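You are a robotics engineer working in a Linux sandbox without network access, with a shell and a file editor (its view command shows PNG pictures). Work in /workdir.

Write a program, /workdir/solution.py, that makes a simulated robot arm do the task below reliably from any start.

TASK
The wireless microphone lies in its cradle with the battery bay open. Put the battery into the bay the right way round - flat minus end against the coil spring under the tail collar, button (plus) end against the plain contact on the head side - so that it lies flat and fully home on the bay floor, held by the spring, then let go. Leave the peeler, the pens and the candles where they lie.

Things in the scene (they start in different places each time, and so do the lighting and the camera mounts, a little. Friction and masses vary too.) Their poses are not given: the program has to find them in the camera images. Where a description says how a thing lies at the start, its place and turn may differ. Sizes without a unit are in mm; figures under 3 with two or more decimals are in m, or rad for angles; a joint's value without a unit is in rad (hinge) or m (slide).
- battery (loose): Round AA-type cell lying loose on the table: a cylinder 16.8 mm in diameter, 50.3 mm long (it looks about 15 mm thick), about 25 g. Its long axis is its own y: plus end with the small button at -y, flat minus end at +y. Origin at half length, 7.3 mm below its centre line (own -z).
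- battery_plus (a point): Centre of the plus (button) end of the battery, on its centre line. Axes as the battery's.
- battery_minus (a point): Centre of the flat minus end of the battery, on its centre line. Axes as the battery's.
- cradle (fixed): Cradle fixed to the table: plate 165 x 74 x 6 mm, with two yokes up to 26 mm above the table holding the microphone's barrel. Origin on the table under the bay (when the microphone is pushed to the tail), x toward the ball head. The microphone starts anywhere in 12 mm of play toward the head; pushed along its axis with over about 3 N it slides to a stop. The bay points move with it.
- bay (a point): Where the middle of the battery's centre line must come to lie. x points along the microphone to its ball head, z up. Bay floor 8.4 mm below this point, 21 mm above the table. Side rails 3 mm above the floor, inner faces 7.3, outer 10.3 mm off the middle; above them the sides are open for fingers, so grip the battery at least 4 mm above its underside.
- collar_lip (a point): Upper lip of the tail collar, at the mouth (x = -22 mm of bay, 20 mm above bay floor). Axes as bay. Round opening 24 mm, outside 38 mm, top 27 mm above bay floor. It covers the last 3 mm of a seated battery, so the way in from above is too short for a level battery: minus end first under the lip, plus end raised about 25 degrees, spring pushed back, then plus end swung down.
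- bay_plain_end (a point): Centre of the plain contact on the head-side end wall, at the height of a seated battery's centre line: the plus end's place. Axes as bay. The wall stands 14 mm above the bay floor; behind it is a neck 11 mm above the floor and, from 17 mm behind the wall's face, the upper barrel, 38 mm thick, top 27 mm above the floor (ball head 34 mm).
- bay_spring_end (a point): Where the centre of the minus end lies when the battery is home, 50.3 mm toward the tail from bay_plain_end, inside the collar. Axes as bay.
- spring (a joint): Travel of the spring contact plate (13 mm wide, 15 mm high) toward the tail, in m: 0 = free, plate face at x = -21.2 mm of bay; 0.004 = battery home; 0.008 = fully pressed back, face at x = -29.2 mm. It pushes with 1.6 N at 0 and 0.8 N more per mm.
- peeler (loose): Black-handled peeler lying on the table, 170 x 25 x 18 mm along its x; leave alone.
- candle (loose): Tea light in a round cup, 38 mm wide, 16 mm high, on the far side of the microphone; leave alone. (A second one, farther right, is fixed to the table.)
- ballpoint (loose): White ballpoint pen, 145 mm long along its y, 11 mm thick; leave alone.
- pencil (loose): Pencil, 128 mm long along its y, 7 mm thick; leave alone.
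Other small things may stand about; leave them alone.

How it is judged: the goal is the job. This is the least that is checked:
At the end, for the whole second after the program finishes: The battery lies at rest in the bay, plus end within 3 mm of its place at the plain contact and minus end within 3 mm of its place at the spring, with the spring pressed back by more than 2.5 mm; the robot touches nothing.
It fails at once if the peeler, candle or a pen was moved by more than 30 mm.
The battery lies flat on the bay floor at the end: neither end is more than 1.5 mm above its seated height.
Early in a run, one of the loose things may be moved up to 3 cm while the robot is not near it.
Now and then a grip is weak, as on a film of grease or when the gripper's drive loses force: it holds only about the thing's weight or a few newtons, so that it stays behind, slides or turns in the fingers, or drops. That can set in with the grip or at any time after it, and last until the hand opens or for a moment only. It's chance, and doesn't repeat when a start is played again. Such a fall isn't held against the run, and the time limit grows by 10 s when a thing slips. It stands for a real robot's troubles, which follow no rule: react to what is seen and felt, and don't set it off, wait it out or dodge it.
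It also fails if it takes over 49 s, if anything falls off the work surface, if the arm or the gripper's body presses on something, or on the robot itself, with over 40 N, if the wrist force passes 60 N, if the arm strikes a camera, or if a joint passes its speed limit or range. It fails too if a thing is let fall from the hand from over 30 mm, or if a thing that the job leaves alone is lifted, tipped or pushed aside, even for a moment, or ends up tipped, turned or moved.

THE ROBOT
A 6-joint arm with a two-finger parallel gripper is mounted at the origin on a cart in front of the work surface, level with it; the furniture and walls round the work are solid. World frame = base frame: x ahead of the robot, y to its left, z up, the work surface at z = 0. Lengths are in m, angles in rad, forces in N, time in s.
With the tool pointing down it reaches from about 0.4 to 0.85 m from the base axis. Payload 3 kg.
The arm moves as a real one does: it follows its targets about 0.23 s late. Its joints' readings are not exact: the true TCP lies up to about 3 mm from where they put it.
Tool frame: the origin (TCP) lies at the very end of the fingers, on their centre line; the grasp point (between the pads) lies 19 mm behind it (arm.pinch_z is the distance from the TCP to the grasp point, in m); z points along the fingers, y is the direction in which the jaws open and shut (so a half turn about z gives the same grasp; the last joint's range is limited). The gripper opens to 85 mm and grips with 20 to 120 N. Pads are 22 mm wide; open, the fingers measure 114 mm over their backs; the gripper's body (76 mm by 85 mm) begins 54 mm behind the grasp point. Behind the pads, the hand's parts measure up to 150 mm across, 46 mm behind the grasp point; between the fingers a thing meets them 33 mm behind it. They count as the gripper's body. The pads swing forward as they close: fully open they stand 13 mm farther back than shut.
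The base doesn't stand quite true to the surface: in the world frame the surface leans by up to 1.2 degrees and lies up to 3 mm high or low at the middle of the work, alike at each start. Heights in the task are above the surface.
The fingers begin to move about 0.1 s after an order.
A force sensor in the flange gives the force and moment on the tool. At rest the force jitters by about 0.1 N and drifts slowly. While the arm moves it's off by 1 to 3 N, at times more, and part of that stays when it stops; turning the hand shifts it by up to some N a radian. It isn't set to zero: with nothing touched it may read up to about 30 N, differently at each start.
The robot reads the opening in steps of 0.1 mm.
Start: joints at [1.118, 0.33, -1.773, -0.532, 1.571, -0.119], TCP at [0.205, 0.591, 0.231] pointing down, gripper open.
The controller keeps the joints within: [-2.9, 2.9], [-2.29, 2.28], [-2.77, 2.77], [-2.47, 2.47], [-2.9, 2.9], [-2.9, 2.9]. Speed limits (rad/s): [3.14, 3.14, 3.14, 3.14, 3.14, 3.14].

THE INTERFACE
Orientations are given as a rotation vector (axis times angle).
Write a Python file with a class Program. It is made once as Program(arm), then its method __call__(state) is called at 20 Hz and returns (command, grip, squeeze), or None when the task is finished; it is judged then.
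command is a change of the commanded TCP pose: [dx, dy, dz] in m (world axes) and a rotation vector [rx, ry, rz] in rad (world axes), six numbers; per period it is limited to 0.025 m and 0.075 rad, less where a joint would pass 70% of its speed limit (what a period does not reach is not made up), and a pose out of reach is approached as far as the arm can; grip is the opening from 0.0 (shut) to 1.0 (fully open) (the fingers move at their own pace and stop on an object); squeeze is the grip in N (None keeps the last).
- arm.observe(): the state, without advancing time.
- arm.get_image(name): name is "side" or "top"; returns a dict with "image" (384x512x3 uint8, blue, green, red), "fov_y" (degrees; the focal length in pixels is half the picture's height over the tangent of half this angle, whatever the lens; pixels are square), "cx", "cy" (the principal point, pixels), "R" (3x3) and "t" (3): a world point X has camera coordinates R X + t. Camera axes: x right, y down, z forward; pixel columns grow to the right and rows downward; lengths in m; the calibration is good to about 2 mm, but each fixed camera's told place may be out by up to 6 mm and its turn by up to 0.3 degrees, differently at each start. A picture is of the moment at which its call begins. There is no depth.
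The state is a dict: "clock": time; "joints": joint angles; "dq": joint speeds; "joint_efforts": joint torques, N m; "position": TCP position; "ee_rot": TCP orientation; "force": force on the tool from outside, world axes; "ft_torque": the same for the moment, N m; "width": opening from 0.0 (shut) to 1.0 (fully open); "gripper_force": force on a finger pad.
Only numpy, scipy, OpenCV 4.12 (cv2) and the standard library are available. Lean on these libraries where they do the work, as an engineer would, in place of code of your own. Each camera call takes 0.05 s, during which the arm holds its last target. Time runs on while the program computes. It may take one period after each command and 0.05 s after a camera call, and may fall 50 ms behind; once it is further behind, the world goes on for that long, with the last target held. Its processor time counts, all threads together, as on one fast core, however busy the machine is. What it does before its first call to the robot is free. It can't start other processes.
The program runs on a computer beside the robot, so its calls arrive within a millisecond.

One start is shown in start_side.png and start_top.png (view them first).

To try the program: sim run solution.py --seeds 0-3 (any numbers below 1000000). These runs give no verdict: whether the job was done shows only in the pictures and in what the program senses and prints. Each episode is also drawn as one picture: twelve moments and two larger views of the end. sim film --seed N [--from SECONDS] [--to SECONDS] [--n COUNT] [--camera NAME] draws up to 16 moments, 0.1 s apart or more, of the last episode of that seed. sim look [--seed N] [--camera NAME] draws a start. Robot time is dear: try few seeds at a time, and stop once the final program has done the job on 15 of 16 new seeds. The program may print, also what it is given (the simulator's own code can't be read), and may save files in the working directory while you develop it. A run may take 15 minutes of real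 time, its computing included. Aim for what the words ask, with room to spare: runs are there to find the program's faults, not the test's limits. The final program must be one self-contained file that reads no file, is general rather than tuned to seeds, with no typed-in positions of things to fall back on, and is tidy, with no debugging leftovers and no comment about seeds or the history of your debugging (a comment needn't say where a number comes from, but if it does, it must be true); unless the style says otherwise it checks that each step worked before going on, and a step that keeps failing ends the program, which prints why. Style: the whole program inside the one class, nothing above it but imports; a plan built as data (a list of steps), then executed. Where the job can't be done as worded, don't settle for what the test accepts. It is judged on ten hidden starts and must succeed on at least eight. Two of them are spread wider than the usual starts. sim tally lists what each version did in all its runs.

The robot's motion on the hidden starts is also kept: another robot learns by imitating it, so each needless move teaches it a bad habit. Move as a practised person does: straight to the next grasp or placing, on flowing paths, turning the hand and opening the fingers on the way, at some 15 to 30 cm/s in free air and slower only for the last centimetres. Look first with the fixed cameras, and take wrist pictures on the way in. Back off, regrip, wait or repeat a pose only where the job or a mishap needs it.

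View /workdir/start_side.png

View /workdir/start_top.png

```bash
cd /workdir; ls -la; sim --help; nproc; python3 -c "import scipy,numpy;print(scipy.__version__,numpy.__version__)"; pip list 2>/dev/null
```

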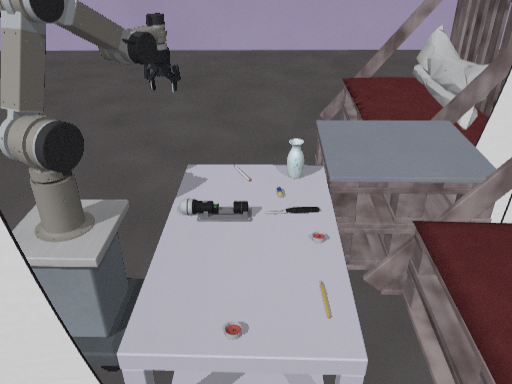

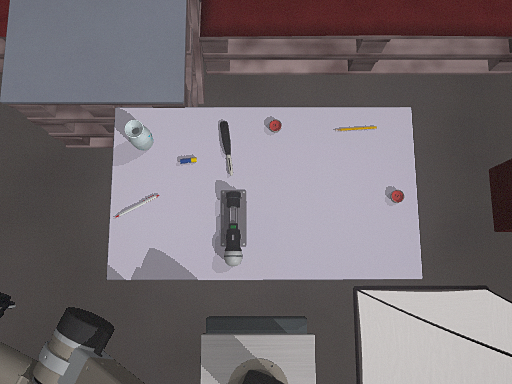

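```text
total 592
drwxr-xr-x  3 agent agent   4096 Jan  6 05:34 .
drwxr-xr-x 23 root  root    4096 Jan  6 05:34 ..
drwxr-xr-x  2 agent agent   4096 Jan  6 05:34 pics
-rw-r--r--  1 agent agent 286894 Jan  1  1970 start_side.png
-rw-r--r--  1 agent agent 300346 Jan  1  1970 start_top.png
usage: sim [-h] {run,look,film,tally} ...

positional arguments:
  {run,look,film,tally}

options:
  -h, --help            show this help message and exit
4
1.16.1 2.3.5
```

```bash
cd /workdir; for c in run look film tally; do sim $c --help; done; ls pics; python3 -c "
import cv2
a=cv2.imread('start_top.png');b=cv2.imread('start_side.png');print(a.shape)
A=cv2.resize(a[140:275,165:265],None,fx=7,fy=7,interpolation=cv2.INTER_CUBIC)
B=cv2.resize(b[170:235,170:305],None,fx=9,fy=9,interpolation=cv2.INTER_CUBIC)
cv2.imwrite('/tmp/a.png',A);cv2.imwrite('/tmp/b.png',B)"
```

View /tmp/a.png

View /tmp/b.png

```text
usage: sim run [-h] [--seeds SEEDS] [--film] program

positional arguments:
  program

options:
  -h, --help     show this help message and exit
  --seeds SEEDS
  --film
usage: sim look [-h] [--seed SEED] [--camera CAMERA]

options:
  -h, --help       show this help message and exit
  --seed SEED
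  --camera CAMERA
usage: sim film [-h] [--seed SEED] [--from START] [--to STOP] [--n N]
                [--camera CAMERA]

options:
  -h, --help       show this help message and exit
  --seed SEED
  --from START
  --to STOP
  --n N
  --camera CAMERA
usage: sim tally [-h] [program]

positional arguments:
  program

options:
  -h, --help  show this help message and exit
(384, 512, 3)
```

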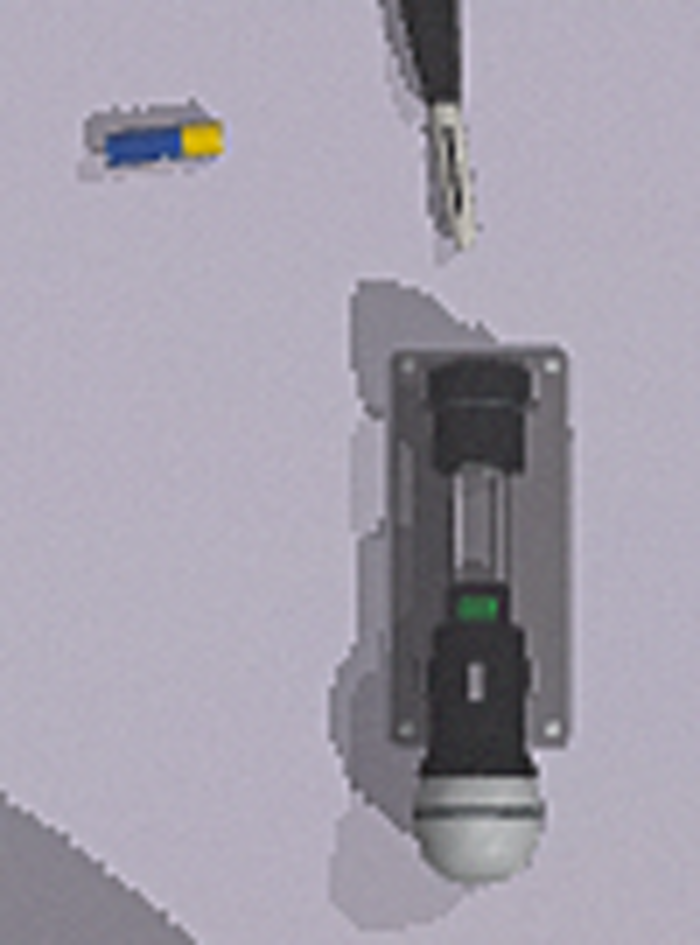

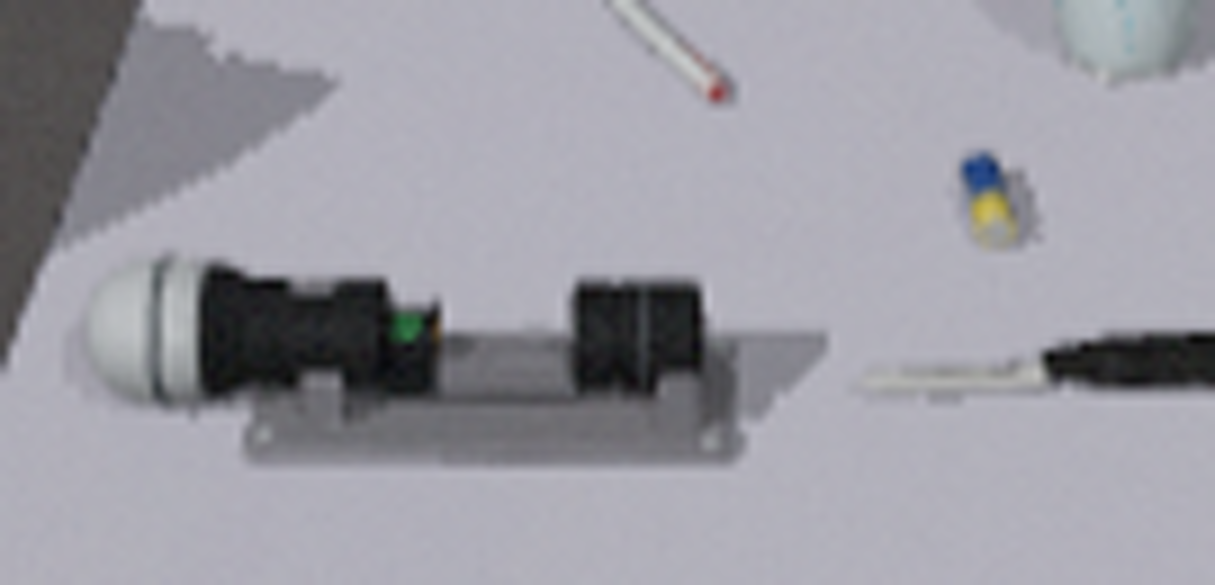

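```bash
cd /workdir; mkdir -p data; cat > grab.py <<'E'
import numpy as np, pickle, time, os
class Program:
    def __init__(s, arm):
        s.arm=arm; s.n=0
        print([a for a in dir(arm) if not a.startswith('_')], arm.pinch_z)
    def __call__(s, st):
        d={'st':st,'top':[s.arm.get_image('top') for i in range(3)],'side':[s.arm.get_image('side') for i in range(3)]}
        k=len(os.listdir('data'))
        pickle.dump(d,open('data/g%02d.pkl'%k,'wb'))
        print(k,st)
        for c in('top','side'): print({k:v for k,v in d[c][0].items() if k!='image'}, -d[c][0]['R'].T@d[c][0]['t'])
        return None
E
sim run grab.py --seeds 0-1; ls data pics
```

```text
seed 0: ran (1.6 s)
  peaks (forces smoothed over 0.04 s; joint_speed as a share of its limit): {'wrist_N': 0.02, 'joint_speed': 0.0}
  printed:
    ['PlanningError', 'get_image', 'observe', 'pinch_z'] 0.0187
    1 {'clock': 0.0, 'joints': array([ 1.11817108,  0.33038159, -1.77326774, -0.53166898,  1.57080154,
           -0.11901696]), 'dq': array([ 1.35130724e-03, -5.90159538e-04, -3.30178951e-03, -1.41734294e-03,
           -2.61777005e-03,  1.07038403e-06]), 'joint_efforts': array([-2.61300227e+00, -4.94250871e+01,  2.79953783e+01, -5.65069183e+00,
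           -1.06029868e-02,  5.30956258e-03]), 'position': array([0.20457346, 0.59032252, 0.23073692]), 'ee_rot': array([ 2.55897978e+00,  1.82145256e+00, -1.63618425e-03]), 'force': array([  4.31043309,   7.65366522, -12.77963766]), 'ft_torque': array([ 0.18829719, -0.24970242, -0.08458036]), 'gripper_force': 0.0, 'width': 0.9998126463700234}
    {'fov_y': 44.29679652600981, 'cx': 252.4641563041063, 'cy': 192.59067288043113, 'R': array([[ 0.00258629, -0.99997986, -0.00579517],
           [-0.98676887, -0.00161256, -0.16212523],
           [ 0.16211262,  0.00613779, -0.98675317]]), 't': array([0.04073622, 0.56061938, 1.28237896])} [0.34520659 0.03376845 1.35651813]
    {'fov_y': 46.627201857084714, 'cx': 251.49147606109628, 'cy': 198.15555690537974, 'R': array([[ 0.99850205,  0.04674842, -0.02842964],
           [-0.00140082, -0.49758873, -0.86741195],
           [-0.05469641,  0.86615243, -0.49677788]]), 't': array([-0.53673948,  0.06278579,  1.35160559])} [ 0.60995139 -1.11436325  0.71064959]
seed 1: ran (1.6 s)
  peaks (forces smoothed over 0.04 s; joint_speed as a share of its limit): {'wrist_N': 0.02, 'joint_speed': 0.0}
  printed:
    ['PlanningError', 'get_image', 'observe', 'pinch_z'] 0.0187
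    0 {'clock': 0.0, 'joints': array([ 1.11817894,  0.33038879, -1.77327869, -0.5316768 ,  1.57080376,
           -0.11899618]), 'dq': array([-0.00049929,  0.00071438, -0.00290709, -0.00041495,  0.00253185,
            0.00233609]), 'joint_efforts': array([-2.61013349e+00, -4.94424346e+01,  2.80019259e+01, -5.64872721e+00,
            4.01567727e-03,  1.23372888e-02]), 'position': array([0.20456715, 0.59032184, 0.23072876]), 'ee_rot': array([ 2.55898908e+00,  1.82143427e+00, -1.65208248e-03]), 'force': array([ 0.96543152, -7.74634763, -3.30754075]), 'ft_torque': array([-0.07047275,  0.03645254, -0.08333708]), 'gripper_force': 0.0, 'width': 0.9998126463700234}
    {'fov_y': 44.29679652600981, 'cx': 252.4641563041063, 'cy': 192.59067288043113, 'R': array([[-0.01911619, -0.99980931, -0.00399033],
           [-0.99027175,  0.01948371, -0.13777605],
           [ 0.13782753,  0.00131776, -0.99045537]]), 't': array([0.03509848, 0.52740258, 1.29147405])} [0.34494215 0.02311418 1.35195091]
    {'fov_y': 46.627201857084714, 'cx': 251.49147606109628, 'cy': 198.15555690537974, 'R': array([[ 0.99760288,  0.06673798, -0.01829042],
           [ 0.01946347, -0.52426067, -0.85133538],
           [-0.06640535,  0.84893863, -0.52430291]]), 't': array([-0.53876704,  0.0307371 ,  1.36832963])} [ 0.62774171 -1.1095574   0.73373251]
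2 run
data:
g00.pkl
g01.pkl

pics:
```

```bash
cd /workdir; sim look --seed 2; sim look --seed 3 --camera top; ls -la pics; sim tally
```

```text
picture: /workdir/pics/look_1.png
picture: /workdir/pics/look_2.png
total 592
drwxr-xr-x 2 agent agent   4096 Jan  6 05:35 .
drwxr-xr-x 4 agent agent   4096 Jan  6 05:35 ..
-rw-r--r-- 1 agent agent 287768 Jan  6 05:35 look_1.png
-rw-r--r-- 1 agent agent 304633 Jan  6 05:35 look_2.png
version 1, grab.py: 2 runs, on seeds 0-1; peak wrist force 0 N, highest fall 0 mm, largest shift of a thing to be left alone 0 mm
The program as it stands hasn't run.
```

```bash
cd /workdir; rm data/*; cat > grab.py <<'E'
import numpy as np, pickle
class Program:
    def __init__(s, arm):
        s.arm=arm
    def __call__(s, st):
        d={'st':st,'top':[s.arm.get_image('top') for i in range(2)],'side':[s.arm.get_image('side') for i in range(2)]}
        k='%06d'%int(abs(d['top'][0]['t'][0])*1e7%1e6)
        pickle.dump(d,open('data/g%s.pkl'%k,'wb'))
        print('KEY',k)
        return None
E
sim run grab.py --seeds 0-15 > /tmp/o.txt; python3 - <<'E'
import re,os,pickle,cv2,numpy as np
t=open('/tmp/o.txt').read()
for s,k in re.findall(r'seed (\d+):.*?KEY (\d+)',t,re.S): os.rename(f'data/g{k}.pkl',f'data/s{int(s):03d}.pkl')
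for c in ('top','side'):
    ims=[pickle.load(open(f'data/s{s:03d}.pkl','rb'))[c][0]['image'] for s in range(16)]
    ims=[i[70:310,70:450] if c=='top' else i[120:360,80:400] for i in ims]
    cv2.imwrite(f'/tmp/{c}.png',np.vstack([np.hstack(ims[i*4:i*4+4]) for i in range(4)]))
E
```

View /tmp/top.png

View /tmp/side.png

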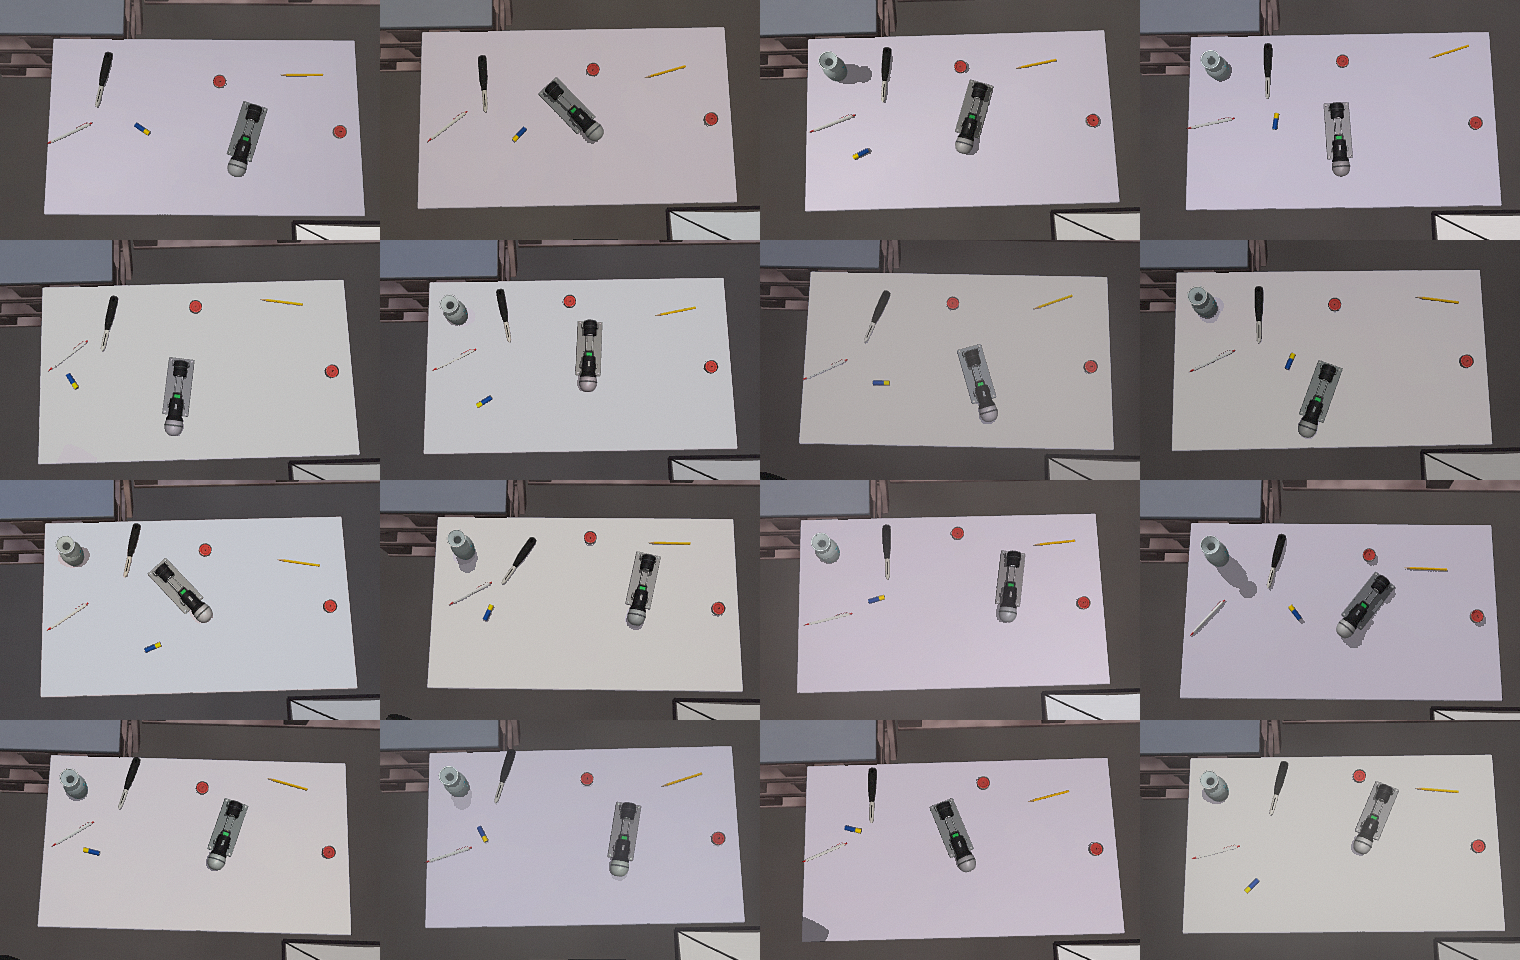

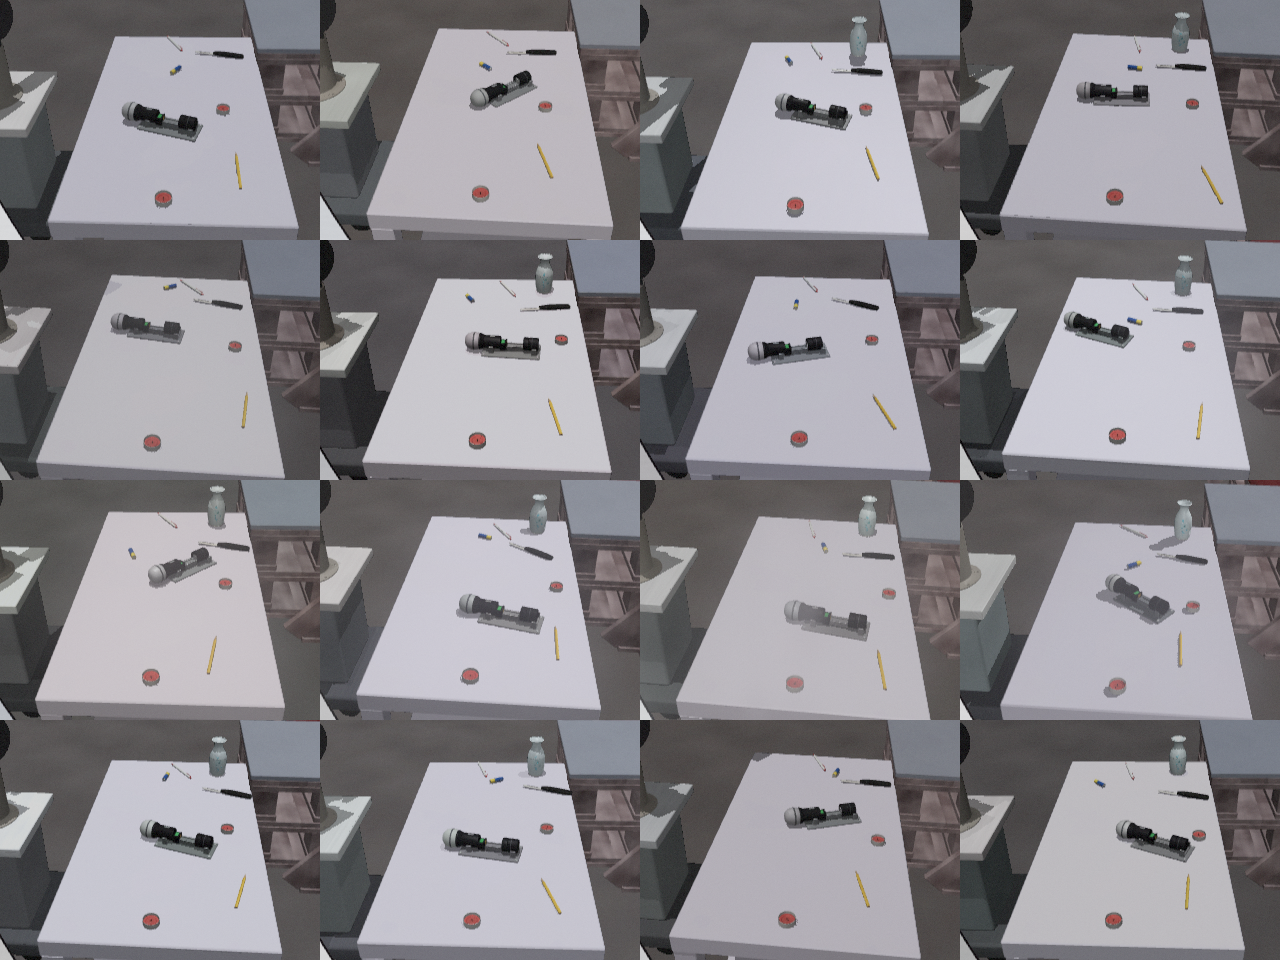

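```bash
cd /workdir; cat > util.py <<'E'
import pickle,cv2,numpy as np
def load(s): return pickle.load(open(f'data/s{s:03d}.pkl','rb'))
def foc(c): return 192/np.tan(np.radians(c['fov_y'])/2)
def proj(c,X):
    Y=np.asarray(X)@c['R'].T+c['t']; return Y[...,:2]/Y[...,2:]*foc(c)+[c['cx'],c['cy']]
def back(c,uv,z):
    d=c['R'].T@np.array([(uv[0]-c['cx'])/foc(c),(uv[1]-c['cy'])/foc(c),1]);o=-c['R'].T@c['t']
    return o+d*(z-o[2])/d[2]
def blob(c,kind):
    im=c['image'].astype(float);b,g,r=im[...,0],im[...,1],im[...,2]
    s=g-np.maximum(r,b) if kind=='g' else b-np.maximum(r,g)
    s=cv2.GaussianBlur(s,(0,0),1.2); s[:90]=0
    y,x=np.unravel_index(s.argmax(),s.shape);return x,y
E
python3 - <<'E'
from util import *
rows=[];rows2=[]
for s in [0,3,4,6,10,11]:
    d=load(s);r=[]
    for c in('top','side'):
        x,y=blob(d['top'][0],'g'); X=back(d['top'][0],(x,y),.033); x,y=proj(d[c][0],X).astype(int)
        im=np.mean([k['image'] for k in d[c]],0).astype(np.uint8)
        r.append(cv2.resize(im[y-42:y+42,x-42:x+42],None,fx=6,fy=6,interpolation=cv2.INTER_NEAREST))
    rows.append(np.vstack(r))
cv2.imwrite('/tmp/a.png',np.hstack(rows[:3]));cv2.imwrite('/tmp/b.png',np.hstack(rows[3:]))
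for s in range(16):
    d=load(s);r=[]
    for c in('top','side'):
        x,y=blob(d['top'][0],'b'); X=back(d['top'][0],(x,y),.008); x,y=proj(d[c][0],X).astype(int)
        im=np.mean([k['image'] for k in d[c]],0).astype(np.uint8)
        r.append(cv2.resize(im[y-15:y+15,x-15:x+15],None,fx=7,fy=7,interpolation=cv2.INTER_NEAREST))
    rows2.append(np.vstack(r))
cv2.imwrite('/tmp/c.png',np.vstack([np.hstack(rows2[:8]),np.hstack(rows2[8:])]))
d=load(0);print(np.std(d['top'][0]['image'].astype(float)-d['top'][1]['image']))
E
```

View /tmp/a.png

View /tmp/b.png

View /tmp/c.png

```text
3.1317033334828865
```

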